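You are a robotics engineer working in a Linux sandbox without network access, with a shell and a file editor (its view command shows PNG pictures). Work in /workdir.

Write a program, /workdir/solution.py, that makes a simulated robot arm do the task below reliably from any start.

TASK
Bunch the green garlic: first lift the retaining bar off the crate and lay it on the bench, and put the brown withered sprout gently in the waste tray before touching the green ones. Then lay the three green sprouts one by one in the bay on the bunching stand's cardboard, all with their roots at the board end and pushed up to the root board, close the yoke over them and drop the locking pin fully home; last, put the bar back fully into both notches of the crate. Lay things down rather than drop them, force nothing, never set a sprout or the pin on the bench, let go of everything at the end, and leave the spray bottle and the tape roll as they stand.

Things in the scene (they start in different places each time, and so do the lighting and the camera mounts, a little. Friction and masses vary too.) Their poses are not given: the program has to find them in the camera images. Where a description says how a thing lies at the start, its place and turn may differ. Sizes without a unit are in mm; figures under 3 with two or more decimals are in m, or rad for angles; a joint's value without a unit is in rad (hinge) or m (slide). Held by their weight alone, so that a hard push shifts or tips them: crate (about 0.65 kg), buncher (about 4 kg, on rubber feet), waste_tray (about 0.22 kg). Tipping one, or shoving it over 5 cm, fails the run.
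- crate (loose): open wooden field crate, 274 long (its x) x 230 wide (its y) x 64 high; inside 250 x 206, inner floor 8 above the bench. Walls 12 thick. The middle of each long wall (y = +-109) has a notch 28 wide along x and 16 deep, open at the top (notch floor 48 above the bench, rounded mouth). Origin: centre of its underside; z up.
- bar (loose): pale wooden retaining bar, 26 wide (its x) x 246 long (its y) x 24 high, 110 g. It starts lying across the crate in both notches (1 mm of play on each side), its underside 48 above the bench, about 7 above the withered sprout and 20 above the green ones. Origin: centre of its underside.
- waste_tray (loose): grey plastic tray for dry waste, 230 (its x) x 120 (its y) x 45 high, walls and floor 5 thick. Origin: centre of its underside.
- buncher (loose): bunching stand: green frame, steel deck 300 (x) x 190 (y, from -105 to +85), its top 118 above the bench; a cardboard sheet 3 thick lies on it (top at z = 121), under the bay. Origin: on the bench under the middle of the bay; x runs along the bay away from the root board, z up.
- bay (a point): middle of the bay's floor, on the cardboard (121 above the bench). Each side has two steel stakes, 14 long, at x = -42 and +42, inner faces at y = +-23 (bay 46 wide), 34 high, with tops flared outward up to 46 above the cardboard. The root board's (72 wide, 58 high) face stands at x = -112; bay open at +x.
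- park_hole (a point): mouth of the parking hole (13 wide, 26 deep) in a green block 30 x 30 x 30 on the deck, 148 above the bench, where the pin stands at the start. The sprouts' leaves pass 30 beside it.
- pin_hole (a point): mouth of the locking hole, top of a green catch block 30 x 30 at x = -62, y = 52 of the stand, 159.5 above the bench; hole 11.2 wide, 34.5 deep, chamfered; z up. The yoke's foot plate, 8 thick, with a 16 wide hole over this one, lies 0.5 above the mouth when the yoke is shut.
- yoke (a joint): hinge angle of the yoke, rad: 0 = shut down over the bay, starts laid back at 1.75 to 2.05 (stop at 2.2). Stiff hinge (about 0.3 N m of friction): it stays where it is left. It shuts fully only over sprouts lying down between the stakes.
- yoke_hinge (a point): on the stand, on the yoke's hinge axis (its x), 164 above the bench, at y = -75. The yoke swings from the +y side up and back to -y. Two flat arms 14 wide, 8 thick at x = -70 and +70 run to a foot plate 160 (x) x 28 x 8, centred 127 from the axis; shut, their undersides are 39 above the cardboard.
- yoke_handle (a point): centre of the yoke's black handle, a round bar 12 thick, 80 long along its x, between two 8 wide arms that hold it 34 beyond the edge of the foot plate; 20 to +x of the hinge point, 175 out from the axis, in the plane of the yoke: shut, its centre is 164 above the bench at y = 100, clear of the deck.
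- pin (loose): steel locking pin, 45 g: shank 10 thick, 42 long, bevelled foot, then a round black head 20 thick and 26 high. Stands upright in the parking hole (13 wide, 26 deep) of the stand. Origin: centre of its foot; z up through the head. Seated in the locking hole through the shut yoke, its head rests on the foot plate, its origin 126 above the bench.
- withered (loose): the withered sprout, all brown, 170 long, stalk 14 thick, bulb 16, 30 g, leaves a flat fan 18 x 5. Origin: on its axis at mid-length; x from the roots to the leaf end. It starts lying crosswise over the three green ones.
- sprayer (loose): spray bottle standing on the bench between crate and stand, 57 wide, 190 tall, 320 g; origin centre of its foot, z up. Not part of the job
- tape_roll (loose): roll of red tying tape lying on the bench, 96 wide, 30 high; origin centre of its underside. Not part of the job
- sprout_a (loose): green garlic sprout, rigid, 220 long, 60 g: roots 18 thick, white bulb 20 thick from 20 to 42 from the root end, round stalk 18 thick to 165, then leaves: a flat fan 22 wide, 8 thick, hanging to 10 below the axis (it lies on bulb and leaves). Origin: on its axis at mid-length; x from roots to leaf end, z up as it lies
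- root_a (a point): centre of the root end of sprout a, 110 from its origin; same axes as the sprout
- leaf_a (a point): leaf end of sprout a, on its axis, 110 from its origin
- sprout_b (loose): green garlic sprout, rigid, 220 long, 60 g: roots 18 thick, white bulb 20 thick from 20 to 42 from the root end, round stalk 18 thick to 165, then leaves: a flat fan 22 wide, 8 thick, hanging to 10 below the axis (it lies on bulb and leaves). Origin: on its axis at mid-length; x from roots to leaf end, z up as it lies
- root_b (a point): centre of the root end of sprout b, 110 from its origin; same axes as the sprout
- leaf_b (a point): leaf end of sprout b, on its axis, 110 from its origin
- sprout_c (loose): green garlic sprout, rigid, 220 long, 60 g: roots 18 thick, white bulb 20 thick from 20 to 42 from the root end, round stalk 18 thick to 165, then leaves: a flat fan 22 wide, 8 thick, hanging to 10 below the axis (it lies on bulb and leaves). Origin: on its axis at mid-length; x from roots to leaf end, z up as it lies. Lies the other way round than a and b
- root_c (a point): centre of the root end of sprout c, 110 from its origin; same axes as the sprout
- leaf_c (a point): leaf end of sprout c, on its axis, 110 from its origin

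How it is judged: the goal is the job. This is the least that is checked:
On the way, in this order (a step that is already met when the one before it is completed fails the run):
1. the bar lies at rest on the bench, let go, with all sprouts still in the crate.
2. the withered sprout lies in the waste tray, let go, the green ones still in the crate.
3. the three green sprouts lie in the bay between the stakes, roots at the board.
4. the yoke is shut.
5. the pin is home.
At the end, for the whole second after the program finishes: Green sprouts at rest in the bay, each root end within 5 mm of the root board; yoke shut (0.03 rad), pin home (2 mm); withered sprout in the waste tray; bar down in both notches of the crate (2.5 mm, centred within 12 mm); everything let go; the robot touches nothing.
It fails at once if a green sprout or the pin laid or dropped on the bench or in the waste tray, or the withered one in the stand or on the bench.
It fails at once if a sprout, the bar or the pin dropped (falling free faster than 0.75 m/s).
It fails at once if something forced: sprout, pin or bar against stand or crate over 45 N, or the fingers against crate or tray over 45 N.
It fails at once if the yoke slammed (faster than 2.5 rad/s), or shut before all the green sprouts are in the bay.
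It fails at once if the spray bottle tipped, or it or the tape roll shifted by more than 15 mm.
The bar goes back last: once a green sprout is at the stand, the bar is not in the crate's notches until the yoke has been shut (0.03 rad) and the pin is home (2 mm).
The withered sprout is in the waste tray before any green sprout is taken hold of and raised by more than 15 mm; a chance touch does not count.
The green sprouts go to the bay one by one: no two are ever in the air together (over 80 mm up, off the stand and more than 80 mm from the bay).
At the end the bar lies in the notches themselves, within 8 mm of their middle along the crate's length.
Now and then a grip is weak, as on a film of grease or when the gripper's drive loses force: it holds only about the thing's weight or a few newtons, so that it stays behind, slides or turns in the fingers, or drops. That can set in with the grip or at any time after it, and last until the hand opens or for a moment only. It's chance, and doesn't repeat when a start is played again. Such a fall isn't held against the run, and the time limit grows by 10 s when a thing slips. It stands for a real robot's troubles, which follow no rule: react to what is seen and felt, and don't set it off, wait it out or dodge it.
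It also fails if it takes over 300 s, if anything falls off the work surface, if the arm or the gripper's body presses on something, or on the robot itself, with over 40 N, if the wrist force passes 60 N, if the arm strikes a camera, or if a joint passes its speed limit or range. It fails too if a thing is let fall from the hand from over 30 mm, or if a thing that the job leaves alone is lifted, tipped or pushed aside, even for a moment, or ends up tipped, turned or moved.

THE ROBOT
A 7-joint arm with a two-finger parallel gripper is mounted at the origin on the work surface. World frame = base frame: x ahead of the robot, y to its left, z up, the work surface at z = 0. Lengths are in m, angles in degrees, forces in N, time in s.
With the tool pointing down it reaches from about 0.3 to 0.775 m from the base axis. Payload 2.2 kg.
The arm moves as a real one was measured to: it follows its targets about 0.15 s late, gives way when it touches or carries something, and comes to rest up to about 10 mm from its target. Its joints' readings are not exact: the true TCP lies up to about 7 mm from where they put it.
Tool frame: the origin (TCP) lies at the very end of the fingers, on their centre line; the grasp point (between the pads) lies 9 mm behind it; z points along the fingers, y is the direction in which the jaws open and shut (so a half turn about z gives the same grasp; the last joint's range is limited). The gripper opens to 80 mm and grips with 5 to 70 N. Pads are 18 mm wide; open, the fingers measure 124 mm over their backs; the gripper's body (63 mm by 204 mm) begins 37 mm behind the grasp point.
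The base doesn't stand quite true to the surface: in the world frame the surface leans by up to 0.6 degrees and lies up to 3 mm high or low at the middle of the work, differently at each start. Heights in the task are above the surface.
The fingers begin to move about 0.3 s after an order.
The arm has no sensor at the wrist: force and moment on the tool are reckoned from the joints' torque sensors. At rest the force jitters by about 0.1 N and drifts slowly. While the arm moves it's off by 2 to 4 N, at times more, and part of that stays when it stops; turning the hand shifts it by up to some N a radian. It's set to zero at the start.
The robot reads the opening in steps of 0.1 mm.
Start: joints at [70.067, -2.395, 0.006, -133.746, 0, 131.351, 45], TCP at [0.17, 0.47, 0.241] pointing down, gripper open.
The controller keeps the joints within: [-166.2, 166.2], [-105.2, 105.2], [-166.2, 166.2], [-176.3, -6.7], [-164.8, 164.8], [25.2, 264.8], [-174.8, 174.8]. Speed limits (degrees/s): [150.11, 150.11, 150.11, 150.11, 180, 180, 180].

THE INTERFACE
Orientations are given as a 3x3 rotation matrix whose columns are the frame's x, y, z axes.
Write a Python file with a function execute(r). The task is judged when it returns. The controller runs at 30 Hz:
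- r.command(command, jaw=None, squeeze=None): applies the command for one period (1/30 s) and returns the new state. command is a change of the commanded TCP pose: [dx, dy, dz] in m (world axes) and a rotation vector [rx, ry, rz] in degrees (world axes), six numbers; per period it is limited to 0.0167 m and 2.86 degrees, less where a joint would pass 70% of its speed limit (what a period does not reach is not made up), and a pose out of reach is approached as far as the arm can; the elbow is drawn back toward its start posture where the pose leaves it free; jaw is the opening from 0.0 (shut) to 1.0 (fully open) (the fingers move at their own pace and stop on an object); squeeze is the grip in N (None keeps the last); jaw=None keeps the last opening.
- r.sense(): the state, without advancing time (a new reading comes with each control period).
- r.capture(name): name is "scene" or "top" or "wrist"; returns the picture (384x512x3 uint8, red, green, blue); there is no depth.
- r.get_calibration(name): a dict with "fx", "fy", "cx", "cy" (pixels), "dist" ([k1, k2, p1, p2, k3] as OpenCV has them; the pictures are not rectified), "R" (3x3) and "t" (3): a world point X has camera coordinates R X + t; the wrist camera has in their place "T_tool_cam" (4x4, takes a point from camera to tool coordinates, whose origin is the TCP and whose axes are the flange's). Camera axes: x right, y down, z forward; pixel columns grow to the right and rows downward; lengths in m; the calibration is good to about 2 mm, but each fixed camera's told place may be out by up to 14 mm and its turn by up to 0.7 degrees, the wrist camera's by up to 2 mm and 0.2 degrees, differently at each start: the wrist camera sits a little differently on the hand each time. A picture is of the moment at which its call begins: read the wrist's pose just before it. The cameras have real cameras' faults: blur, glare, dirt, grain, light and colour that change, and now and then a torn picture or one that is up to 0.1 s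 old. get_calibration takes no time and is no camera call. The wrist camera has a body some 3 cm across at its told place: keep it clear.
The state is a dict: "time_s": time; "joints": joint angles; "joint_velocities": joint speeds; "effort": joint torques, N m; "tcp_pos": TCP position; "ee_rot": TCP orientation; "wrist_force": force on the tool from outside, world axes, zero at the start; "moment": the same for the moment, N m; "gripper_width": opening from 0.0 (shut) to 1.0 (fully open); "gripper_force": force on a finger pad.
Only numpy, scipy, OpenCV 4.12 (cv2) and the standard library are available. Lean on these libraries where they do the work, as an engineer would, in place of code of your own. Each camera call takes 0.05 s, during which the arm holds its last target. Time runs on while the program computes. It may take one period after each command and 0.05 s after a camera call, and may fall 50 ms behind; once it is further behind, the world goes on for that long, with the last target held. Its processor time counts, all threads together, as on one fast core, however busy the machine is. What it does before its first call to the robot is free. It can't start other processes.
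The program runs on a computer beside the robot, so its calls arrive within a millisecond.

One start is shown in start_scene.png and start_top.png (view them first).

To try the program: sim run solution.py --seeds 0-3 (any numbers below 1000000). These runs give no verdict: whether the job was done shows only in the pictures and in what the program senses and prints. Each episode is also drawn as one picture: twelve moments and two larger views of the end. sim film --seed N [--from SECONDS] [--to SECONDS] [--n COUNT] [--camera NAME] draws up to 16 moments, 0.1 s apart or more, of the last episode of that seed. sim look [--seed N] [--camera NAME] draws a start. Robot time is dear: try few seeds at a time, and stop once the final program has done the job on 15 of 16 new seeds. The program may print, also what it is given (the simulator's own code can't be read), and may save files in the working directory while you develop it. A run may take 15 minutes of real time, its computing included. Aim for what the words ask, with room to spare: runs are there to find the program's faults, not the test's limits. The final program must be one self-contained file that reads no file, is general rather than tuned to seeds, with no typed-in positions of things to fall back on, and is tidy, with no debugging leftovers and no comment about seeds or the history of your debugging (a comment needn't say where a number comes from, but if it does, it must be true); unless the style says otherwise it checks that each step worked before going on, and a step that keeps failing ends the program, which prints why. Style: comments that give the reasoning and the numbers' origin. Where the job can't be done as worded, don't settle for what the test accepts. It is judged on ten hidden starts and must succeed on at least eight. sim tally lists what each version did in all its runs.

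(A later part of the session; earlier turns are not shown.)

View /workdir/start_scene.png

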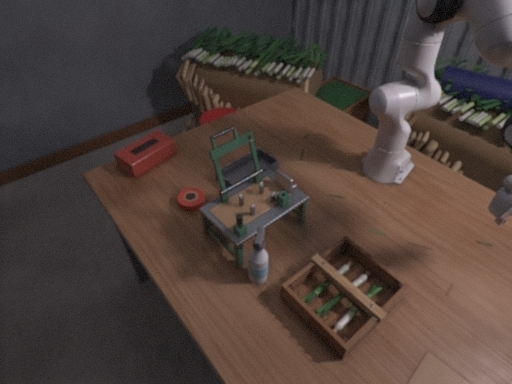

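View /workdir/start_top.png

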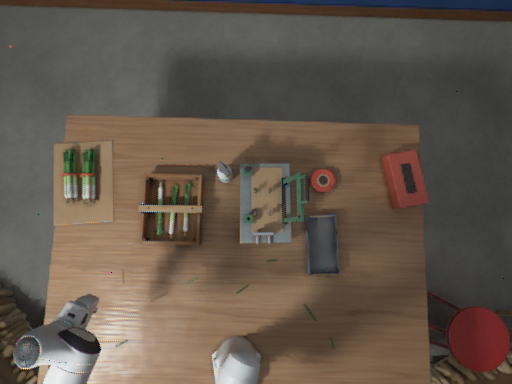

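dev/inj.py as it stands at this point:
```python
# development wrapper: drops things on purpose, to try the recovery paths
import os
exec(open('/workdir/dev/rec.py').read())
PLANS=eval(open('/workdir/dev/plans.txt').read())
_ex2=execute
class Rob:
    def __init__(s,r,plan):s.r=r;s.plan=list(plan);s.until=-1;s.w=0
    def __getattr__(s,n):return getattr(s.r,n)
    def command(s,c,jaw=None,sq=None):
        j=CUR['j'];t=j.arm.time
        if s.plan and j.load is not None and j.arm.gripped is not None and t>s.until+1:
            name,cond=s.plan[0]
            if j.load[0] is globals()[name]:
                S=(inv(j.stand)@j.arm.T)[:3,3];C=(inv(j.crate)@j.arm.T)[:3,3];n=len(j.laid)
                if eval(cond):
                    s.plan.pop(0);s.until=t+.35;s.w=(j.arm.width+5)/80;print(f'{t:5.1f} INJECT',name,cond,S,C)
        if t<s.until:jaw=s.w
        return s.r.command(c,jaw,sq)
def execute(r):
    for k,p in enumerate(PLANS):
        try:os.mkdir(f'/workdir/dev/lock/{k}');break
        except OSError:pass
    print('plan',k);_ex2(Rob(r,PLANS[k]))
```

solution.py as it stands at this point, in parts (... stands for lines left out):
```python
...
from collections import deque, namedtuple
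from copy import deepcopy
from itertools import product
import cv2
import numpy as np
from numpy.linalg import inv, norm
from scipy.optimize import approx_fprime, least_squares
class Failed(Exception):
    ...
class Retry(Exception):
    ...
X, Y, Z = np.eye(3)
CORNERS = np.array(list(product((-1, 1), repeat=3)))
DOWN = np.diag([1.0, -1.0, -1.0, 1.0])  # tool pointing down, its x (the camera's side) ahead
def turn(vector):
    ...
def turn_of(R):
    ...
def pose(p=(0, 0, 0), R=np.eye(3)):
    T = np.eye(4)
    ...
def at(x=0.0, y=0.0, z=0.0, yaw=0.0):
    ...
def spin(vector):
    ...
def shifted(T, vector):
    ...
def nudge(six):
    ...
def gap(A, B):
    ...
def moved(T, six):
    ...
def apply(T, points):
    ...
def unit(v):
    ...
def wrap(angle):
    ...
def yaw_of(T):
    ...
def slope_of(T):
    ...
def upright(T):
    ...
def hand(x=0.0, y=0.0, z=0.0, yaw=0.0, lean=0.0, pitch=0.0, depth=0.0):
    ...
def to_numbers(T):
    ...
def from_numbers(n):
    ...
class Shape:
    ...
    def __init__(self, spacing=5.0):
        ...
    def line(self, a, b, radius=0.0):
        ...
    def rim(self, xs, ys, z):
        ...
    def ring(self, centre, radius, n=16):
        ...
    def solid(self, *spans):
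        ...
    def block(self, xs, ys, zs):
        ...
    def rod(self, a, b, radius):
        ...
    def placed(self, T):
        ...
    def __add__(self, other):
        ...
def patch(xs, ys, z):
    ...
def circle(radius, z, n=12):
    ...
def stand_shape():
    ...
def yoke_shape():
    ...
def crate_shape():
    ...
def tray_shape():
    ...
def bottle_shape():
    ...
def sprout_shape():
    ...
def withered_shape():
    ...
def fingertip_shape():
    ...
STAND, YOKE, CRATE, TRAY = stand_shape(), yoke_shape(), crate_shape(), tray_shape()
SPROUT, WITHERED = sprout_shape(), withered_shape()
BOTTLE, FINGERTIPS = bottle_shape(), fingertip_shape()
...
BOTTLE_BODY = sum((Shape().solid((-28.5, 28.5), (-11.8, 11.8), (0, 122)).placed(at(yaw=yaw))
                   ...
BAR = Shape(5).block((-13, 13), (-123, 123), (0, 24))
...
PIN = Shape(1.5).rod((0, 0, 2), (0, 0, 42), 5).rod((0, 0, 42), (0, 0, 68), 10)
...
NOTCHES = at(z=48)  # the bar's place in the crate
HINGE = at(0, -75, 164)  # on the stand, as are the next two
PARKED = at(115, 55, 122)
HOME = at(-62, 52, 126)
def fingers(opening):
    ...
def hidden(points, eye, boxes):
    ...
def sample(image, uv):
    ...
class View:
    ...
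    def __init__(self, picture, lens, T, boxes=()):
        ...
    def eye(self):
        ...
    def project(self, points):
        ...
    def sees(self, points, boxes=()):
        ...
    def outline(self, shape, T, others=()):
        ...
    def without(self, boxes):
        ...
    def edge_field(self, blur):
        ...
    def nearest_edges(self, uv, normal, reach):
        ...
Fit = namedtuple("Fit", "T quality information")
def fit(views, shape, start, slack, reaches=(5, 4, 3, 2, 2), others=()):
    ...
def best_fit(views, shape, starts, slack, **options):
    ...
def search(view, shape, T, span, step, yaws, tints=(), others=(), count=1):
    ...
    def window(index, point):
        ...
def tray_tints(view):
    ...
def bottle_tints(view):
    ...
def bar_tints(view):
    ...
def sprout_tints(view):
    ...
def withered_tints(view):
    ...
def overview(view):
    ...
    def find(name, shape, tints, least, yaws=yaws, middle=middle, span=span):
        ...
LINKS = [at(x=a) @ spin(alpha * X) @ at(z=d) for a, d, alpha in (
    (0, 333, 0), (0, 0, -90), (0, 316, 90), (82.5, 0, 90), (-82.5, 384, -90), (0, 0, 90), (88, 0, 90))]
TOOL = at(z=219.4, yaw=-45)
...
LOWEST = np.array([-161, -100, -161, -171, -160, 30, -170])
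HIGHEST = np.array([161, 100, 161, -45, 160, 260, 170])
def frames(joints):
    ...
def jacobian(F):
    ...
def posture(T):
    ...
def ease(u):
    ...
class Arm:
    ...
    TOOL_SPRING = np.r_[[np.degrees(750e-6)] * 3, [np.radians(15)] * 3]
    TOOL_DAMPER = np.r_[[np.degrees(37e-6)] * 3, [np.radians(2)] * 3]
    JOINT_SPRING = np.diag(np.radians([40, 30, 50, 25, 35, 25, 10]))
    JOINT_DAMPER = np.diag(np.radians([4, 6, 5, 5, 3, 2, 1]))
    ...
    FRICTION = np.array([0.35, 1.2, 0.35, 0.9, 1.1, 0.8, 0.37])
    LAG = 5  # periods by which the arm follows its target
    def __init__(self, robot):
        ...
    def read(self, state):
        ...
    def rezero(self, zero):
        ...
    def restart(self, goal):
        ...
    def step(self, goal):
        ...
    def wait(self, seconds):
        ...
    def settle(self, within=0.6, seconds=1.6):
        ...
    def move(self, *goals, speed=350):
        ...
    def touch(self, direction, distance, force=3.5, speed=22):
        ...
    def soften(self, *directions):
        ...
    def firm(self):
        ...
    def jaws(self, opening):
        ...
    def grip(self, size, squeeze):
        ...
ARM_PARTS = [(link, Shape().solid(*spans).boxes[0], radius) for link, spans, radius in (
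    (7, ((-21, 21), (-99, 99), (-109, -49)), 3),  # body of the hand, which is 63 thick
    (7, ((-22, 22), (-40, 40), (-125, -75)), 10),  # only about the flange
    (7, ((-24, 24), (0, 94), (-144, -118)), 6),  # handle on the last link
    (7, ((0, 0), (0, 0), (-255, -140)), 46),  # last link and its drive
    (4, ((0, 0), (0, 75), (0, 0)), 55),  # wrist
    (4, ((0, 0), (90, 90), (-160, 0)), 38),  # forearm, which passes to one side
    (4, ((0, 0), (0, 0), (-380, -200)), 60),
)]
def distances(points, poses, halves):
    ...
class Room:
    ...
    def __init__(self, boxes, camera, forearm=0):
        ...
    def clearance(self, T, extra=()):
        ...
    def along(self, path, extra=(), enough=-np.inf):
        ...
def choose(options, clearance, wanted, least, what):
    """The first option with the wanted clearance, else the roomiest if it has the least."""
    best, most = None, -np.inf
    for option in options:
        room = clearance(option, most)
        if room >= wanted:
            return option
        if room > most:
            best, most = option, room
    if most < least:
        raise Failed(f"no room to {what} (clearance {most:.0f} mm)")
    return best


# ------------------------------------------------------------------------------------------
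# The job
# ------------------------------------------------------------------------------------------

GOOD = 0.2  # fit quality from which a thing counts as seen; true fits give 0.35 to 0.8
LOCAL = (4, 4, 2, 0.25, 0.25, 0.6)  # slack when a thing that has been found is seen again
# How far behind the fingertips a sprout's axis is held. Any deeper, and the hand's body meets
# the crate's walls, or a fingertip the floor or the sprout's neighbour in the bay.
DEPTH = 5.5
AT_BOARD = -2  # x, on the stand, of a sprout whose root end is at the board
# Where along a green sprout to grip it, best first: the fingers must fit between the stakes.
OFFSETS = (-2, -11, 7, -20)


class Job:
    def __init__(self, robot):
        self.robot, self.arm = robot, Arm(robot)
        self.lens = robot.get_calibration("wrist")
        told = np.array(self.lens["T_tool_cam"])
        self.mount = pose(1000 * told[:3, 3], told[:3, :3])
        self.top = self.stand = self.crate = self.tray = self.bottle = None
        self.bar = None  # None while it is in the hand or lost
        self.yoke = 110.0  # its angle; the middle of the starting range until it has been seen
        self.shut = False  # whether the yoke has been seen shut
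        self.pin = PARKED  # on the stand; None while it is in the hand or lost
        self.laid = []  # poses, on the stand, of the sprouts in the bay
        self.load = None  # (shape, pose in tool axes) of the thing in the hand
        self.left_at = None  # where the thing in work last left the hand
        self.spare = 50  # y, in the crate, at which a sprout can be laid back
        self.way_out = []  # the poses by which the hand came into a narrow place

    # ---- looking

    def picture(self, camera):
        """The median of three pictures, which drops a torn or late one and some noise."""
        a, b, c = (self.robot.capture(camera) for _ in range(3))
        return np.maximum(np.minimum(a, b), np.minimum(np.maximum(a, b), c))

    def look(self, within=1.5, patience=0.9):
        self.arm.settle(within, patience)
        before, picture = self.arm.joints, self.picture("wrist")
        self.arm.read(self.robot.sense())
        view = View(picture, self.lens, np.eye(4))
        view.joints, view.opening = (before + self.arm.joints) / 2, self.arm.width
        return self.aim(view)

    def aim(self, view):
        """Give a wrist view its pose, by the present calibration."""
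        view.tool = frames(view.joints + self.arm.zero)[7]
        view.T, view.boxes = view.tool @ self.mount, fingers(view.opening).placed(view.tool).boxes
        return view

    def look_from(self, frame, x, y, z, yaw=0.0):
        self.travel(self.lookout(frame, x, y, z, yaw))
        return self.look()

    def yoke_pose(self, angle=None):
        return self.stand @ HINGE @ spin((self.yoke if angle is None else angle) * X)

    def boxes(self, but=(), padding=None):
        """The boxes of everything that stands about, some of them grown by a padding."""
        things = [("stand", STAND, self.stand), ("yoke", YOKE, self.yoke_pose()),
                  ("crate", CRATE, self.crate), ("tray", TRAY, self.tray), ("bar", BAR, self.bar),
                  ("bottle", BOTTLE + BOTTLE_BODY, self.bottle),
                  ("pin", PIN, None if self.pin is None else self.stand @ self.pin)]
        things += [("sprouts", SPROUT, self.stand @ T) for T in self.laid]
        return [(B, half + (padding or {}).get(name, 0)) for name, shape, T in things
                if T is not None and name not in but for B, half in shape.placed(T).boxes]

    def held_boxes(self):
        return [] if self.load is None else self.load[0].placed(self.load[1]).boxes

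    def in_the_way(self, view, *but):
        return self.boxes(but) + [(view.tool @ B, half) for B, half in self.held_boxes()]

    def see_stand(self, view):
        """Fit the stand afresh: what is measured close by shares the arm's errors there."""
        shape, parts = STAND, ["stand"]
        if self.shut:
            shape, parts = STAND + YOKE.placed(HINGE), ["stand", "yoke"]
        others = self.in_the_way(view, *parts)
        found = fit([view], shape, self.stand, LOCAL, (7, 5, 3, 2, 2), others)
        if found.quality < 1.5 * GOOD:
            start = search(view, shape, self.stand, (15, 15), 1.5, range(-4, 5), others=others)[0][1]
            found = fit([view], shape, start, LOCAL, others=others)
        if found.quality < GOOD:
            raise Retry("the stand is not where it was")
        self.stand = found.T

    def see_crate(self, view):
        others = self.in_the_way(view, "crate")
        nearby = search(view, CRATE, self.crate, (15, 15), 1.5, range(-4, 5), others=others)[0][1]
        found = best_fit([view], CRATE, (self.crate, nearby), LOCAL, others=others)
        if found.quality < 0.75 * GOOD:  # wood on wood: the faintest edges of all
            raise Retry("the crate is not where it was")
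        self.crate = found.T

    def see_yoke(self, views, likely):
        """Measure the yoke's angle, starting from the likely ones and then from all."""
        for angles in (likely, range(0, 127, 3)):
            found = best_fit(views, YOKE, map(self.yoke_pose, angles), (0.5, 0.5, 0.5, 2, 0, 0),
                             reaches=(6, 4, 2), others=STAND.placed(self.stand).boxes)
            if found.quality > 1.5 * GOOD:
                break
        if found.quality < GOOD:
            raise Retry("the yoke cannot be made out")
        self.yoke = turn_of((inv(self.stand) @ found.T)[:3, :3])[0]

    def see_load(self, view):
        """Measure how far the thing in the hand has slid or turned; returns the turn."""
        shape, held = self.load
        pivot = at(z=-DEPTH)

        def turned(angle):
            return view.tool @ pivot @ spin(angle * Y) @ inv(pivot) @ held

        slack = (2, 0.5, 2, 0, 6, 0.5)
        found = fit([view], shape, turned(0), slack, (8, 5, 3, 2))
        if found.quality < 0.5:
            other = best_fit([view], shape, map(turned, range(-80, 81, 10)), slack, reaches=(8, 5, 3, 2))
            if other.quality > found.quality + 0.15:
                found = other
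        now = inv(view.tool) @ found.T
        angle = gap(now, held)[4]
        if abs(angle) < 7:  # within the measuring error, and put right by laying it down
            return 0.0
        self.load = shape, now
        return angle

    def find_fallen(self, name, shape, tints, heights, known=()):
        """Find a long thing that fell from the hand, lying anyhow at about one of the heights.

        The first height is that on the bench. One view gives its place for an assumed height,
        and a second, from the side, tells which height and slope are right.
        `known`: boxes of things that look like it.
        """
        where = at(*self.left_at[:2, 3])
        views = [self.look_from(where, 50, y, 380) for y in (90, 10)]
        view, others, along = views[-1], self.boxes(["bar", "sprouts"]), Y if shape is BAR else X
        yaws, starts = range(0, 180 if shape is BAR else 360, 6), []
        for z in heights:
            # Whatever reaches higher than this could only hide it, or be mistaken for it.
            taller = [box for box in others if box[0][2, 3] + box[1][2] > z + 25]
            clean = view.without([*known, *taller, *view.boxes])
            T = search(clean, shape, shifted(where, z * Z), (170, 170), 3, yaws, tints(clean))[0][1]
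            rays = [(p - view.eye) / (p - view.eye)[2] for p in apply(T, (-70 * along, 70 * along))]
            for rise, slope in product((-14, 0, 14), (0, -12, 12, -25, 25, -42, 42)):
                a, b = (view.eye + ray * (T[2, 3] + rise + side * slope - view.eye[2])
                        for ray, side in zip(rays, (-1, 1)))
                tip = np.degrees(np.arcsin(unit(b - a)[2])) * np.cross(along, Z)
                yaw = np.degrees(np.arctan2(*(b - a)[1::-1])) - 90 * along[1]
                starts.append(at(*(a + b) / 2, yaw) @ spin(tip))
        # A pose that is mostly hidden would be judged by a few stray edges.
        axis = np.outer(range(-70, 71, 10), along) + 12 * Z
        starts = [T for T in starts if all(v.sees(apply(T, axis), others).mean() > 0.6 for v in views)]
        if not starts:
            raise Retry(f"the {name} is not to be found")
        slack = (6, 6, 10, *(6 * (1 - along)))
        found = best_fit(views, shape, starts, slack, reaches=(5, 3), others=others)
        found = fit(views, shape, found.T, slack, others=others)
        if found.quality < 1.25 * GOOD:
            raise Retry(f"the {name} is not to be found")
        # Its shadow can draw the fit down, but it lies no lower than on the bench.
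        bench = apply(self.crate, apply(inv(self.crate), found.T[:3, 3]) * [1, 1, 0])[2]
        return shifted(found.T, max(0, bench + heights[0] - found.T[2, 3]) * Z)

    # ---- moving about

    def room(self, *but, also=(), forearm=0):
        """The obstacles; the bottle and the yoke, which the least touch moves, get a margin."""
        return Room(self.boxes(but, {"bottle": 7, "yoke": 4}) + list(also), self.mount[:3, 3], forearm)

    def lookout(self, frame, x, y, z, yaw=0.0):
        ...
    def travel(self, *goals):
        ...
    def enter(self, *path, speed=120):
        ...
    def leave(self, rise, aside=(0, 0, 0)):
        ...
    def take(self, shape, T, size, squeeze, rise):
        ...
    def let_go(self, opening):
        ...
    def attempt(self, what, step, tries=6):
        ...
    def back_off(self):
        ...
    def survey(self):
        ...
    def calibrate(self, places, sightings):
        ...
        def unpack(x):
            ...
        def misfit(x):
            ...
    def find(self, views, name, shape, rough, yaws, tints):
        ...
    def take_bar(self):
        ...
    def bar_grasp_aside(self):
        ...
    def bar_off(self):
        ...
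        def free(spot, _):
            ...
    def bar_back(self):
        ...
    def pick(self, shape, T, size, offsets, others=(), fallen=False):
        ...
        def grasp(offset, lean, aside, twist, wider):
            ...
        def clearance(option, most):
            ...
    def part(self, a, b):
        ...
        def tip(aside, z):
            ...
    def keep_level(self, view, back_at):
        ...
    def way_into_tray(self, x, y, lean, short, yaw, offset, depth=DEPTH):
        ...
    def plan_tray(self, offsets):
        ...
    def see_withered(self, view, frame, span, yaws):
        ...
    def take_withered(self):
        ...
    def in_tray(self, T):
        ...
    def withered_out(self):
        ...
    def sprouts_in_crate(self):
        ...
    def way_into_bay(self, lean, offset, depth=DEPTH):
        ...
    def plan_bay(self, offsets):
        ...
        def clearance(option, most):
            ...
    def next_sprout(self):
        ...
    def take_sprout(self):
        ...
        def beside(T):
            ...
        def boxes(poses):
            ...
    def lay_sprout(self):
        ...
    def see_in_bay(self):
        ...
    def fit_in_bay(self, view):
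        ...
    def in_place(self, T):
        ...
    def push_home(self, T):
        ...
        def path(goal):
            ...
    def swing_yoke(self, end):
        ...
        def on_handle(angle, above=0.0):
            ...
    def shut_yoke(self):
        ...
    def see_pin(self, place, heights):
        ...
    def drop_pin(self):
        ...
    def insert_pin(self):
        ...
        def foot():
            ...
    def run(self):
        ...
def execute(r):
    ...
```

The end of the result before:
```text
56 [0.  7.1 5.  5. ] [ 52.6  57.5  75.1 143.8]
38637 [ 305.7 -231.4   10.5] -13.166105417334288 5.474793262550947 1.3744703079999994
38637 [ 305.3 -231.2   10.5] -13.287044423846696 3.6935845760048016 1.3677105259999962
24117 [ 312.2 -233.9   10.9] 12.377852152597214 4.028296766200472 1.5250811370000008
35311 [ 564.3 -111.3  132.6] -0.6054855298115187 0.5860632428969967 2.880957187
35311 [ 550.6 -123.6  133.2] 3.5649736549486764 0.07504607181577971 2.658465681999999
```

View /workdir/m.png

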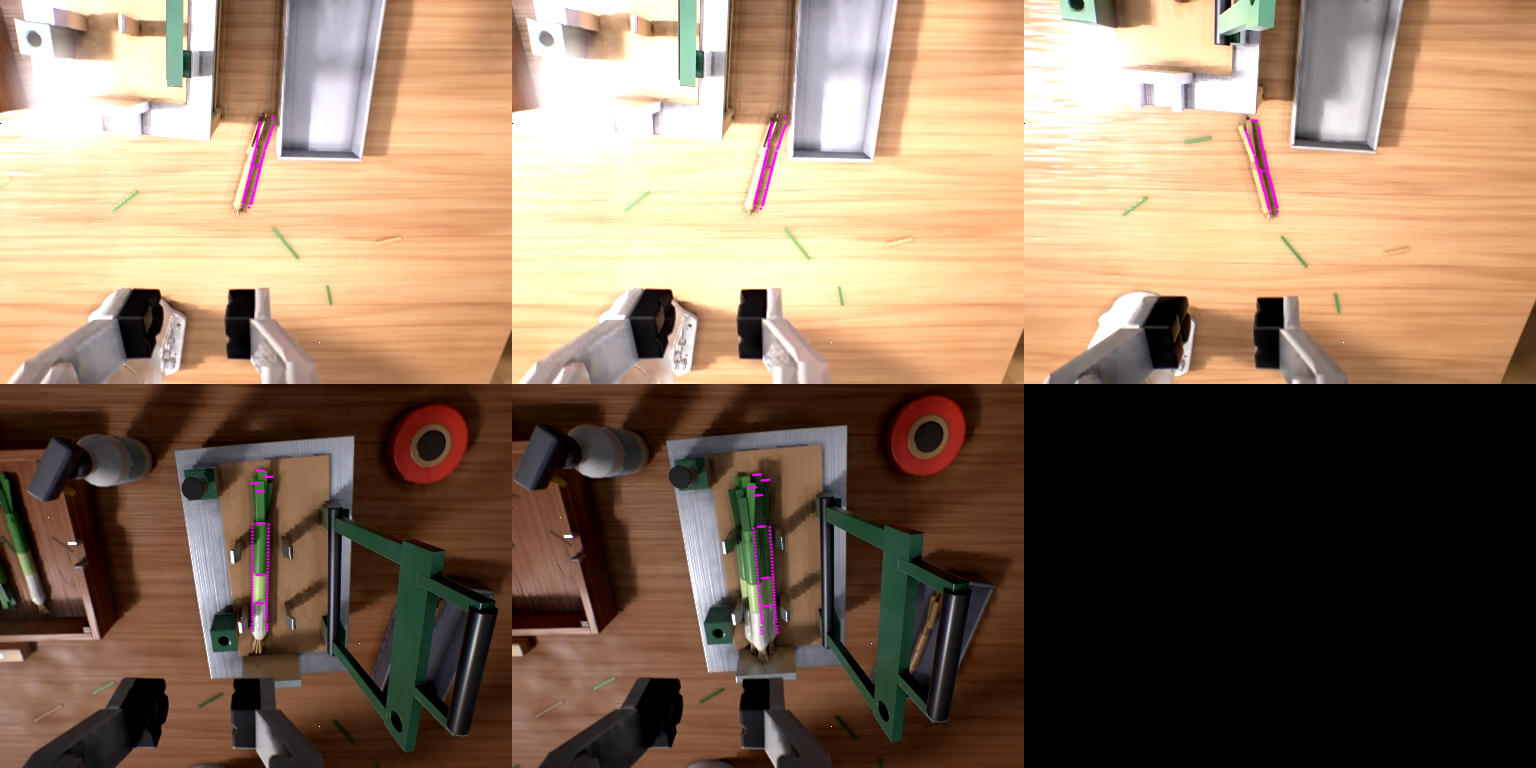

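```bash
cd /workdir && cat > dev/e14.py <<'E'
exec(open('dev/ed.py').read())
between("        # Its shadow can draw the fit down","    # ---- moving about",'''        # Its shadow can draw the fit down and askew, but what is that low lies flat on the bench.
        T = inv(self.crate) @ found.T
        return self.crate @ at(*T[:2, 3], heights[0], yaw_of(T)) if T[2, 3] < heights[0] + 4 else found.T

''')
save()
E
python3 dev/e14.py
cat > dev/plans.txt <<'E'
[[('WITHERED','S[1]<150'),('BAR','n==3 and C[0]>-60')],
 [('SPROUT','n==2 and S[1]<30 and S[2]<200')],
 [('SPROUT','n==1 and S[1]<60')],
 []]
E
rm -rf dev/lock; mkdir dev/lock; sim run dev/inj.py --seeds 104,124,131,133
```

```text
seed 104: ran (224.75 s, 11.45 s of it while the program computed)
  peaks (forces smoothed over 0.04 s; joint_speed as a share of its limit): {'wrist_N': 12.74, 'joint_speed': 0.48}
  printed:
    plan 2
     32.9 s  done: lay the bar on the bench (felt and seen)
     40.6 s  trouble, trying to put the withered sprout in the tray: the grip went weak
     71.0 s  done: put the withered sprout in the tray (at +0, +2 mm from its middle)
     96.7 s  done: lay the first green sprout in the bay (root -0.1 mm from the board, -13 mm off the middle)
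    108.1 s  trouble, trying to lay the second green sprout in the bay: the grip went weak
    127.9 INJECT SPROUT n==1 and S[1]<60 [-81.4   59.91 235.65] [ -14.72 -287.5   235.6 ]
    128.7 s  trouble, trying to lay the second green sprout in the bay: it slipped out of the fingers
    144.7 s  done: lay the second green sprout in the bay (root -0.3 mm from the board, +11 mm off the middle)
    166.4 s  done: lay the third green sprout in the bay (root 1.9 mm from the board, -0 mm off the middle)
    175.6 s  trouble, trying to shut the yoke: it slipped out of the fingers
    187.6 s  done: shut the yoke (-0.3 degrees)
    204.1 s  done: put the pin home (-3.3 mm)
    222.6 s  done: put the bar back (+0.4 mm off centre)
    rec 48007 zero [ 0.   -0.02 -0.27 -0.22  1.53 -0.13  1.07] stand moved [ 0.29 -1.28  0.43 -0.01 -0.12 -0.16] crate moved [ 0.25 -0.99 -0.04  0.25 -0.1  -0.1 ]
seed 124: ran (308.3 s, 32.08 s of it while the program computed)
  peaks (forces smoothed over 0.04 s; joint_speed as a share of its limit): {'wrist_N': 20.32, 'joint_speed': 0.61}
  printed:
    plan 0
     33.3 s  done: lay the bar on the bench (felt and seen)
     45.4 INJECT WITHERED S[1]<150 [-237.71  140.82  242.07] [-270.03 -329.44  242.11]
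     46.3 s  trouble, trying to put the withered sprout in the tray: it slipped out of the fingers
     60.8 s  trouble, trying to put the withered sprout in the tray: the fingers closed to 4.9 mm instead of 14
     68.3 s  trouble, trying to put the withered sprout in the tray: the withered sprout is not to be found
     83.9 s  trouble, trying to put the withered sprout in the tray: the fingers closed to 0.4 mm instead of 14
    100.2 s  trouble, trying to put the withered sprout in the tray: it slipped out of the fingers
    124.5 s  done: put the withered sprout in the tray (at +32, -15 mm from its middle)
    150.1 s  done: lay the first green sprout in the bay (root 0.2 mm from the board, -14 mm off the middle)
    176.6 s  done: lay the second green sprout in the bay (root 0.2 mm from the board, +10 mm off the middle)
    198.2 s  done: lay the third green sprout in the bay (root 0.4 mm from the board, -0 mm off the middle)
    212.3 s  done: shut the yoke (-0.0 degrees)
    228.6 s  done: put the pin home (-1.3 mm)
    238.6 INJECT BAR n==3 and C[0]>-60 [-37.98 529.06 154.48] [-53.98  51.07 153.66]
    239.4 s  trouble, trying to put the bar back: it slipped out of the fingers
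    252.4 s  trouble, trying to put the bar back: the fingers closed to 33.1 mm instead of 26
    265.9 s  trouble, trying to put the bar back: the fingers closed to 0.4 mm instead of 26
    279.5 s  trouble, trying to put the bar back: the fingers closed to 33.1 mm instead of 26
    292.9 s  trouble, trying to put the bar back: the fingers closed to 0.4 mm instead of 26
    306.4 s  trouble, trying to put the bar back: the fingers closed to 32.9 mm instead of 26
    Stopped: could not put the bar back in 6 tries
    rec 13715 zero [ 0.   -0.1  -0.41 -0.01  1.15 -0.39  1.35] stand moved [ 1.56 -0.4   0.24 -0.12 -0.25  0.07] crate moved [ 0.51  0.48  0.32  0.04 -0.37  0.09]
seed 131: ran (186.52 s, 9.5 s of it while the program computed)
  peaks (forces smoothed over 0.04 s; joint_speed as a share of its limit): {'wrist_N': 9.72, 'joint_speed': 0.62}
  printed:
    plan 3
     33.3 s  done: lay the bar on the bench (felt and seen)
     57.9 s  done: put the withered sprout in the tray (at +0, -8 mm from its middle)
     83.1 s  done: lay the first green sprout in the bay (root -0.3 mm from the board, -12 mm off the middle)
    103.5 s  done: lay the second green sprout in the bay (root 0.1 mm from the board, +12 mm off the middle)
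    129.7 s  done: lay the third green sprout in the bay (root 0.5 mm from the board, +0 mm off the middle)
    138.5 s  trouble, trying to shut the yoke: it slipped out of the fingers
    149.8 s  done: shut the yoke (-0.1 degrees)
    165.8 s  done: put the pin home (-1.7 mm)
    184.4 s  done: put the bar back (+0.8 mm off centre)
    rec 37981 zero [ 0.    0.13 -1.01 -0.08  1.47 -0.09  1.09] stand moved [ 0.11  0.    0.43  0.2  -0.11 -0.09] crate moved [-0.27 -0.08  0.58 -0.14 -0.35  0.11]
seed 133: ran (195.19 s, 10.29 s of it while the program computed)
  peaks (forces smoothed over 0.04 s; joint_speed as a share of its limit): {'wrist_N': 11.5, 'joint_speed': 0.57}
  printed:
    plan 1
     32.8 s  done: lay the bar on the bench (felt and seen)
     58.1 s  done: put the withered sprout in the tray (at -14, -6 mm from its middle)
     81.4 s  done: lay the first green sprout in the bay (root 0.3 mm from the board, -14 mm off the middle)
    107.3 s  done: lay the second green sprout in the bay (root 0.0 mm from the board, +8 mm off the middle)
    120.5 INJECT SPROUT n==2 and S[1]<30 and S[2]<200 [  1.98   5.51 199.38] [ -40.45 -313.41  199.48]
    121.3 s  trouble, trying to lay the third green sprout in the bay: it slipped out of the fingers
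    139.7 s  done: lay the third green sprout in the bay (root 1.1 mm from the board, +2 mm off the middle)
    148.4 s  trouble, trying to shut the yoke: it slipped out of the fingers
    159.1 s  done: shut the yoke (-0.4 degrees)
    175.1 s  done: put the pin home (-2.5 mm)
    193.1 s  done: put the bar back (+1.3 mm off centre)
    rec 8106 zero [ 0.   -0.07  0.35  0.09  1.08 -0.76  1.16] stand moved [ 2.29  0.58  0.37  0.23 -0.11  0.05] crate moved [-0.17  1.01  0.56  0.06 -0.19 -0.03]
seed 104 drawn, picture: /workdir/pics/film_31_104.png
seed 124 drawn, picture: /workdir/pics/film_31_124.png
seed 131 drawn, picture: /workdir/pics/film_31_131.png
seed 133 drawn, picture: /workdir/pics/film_31_133.png
4 run
```

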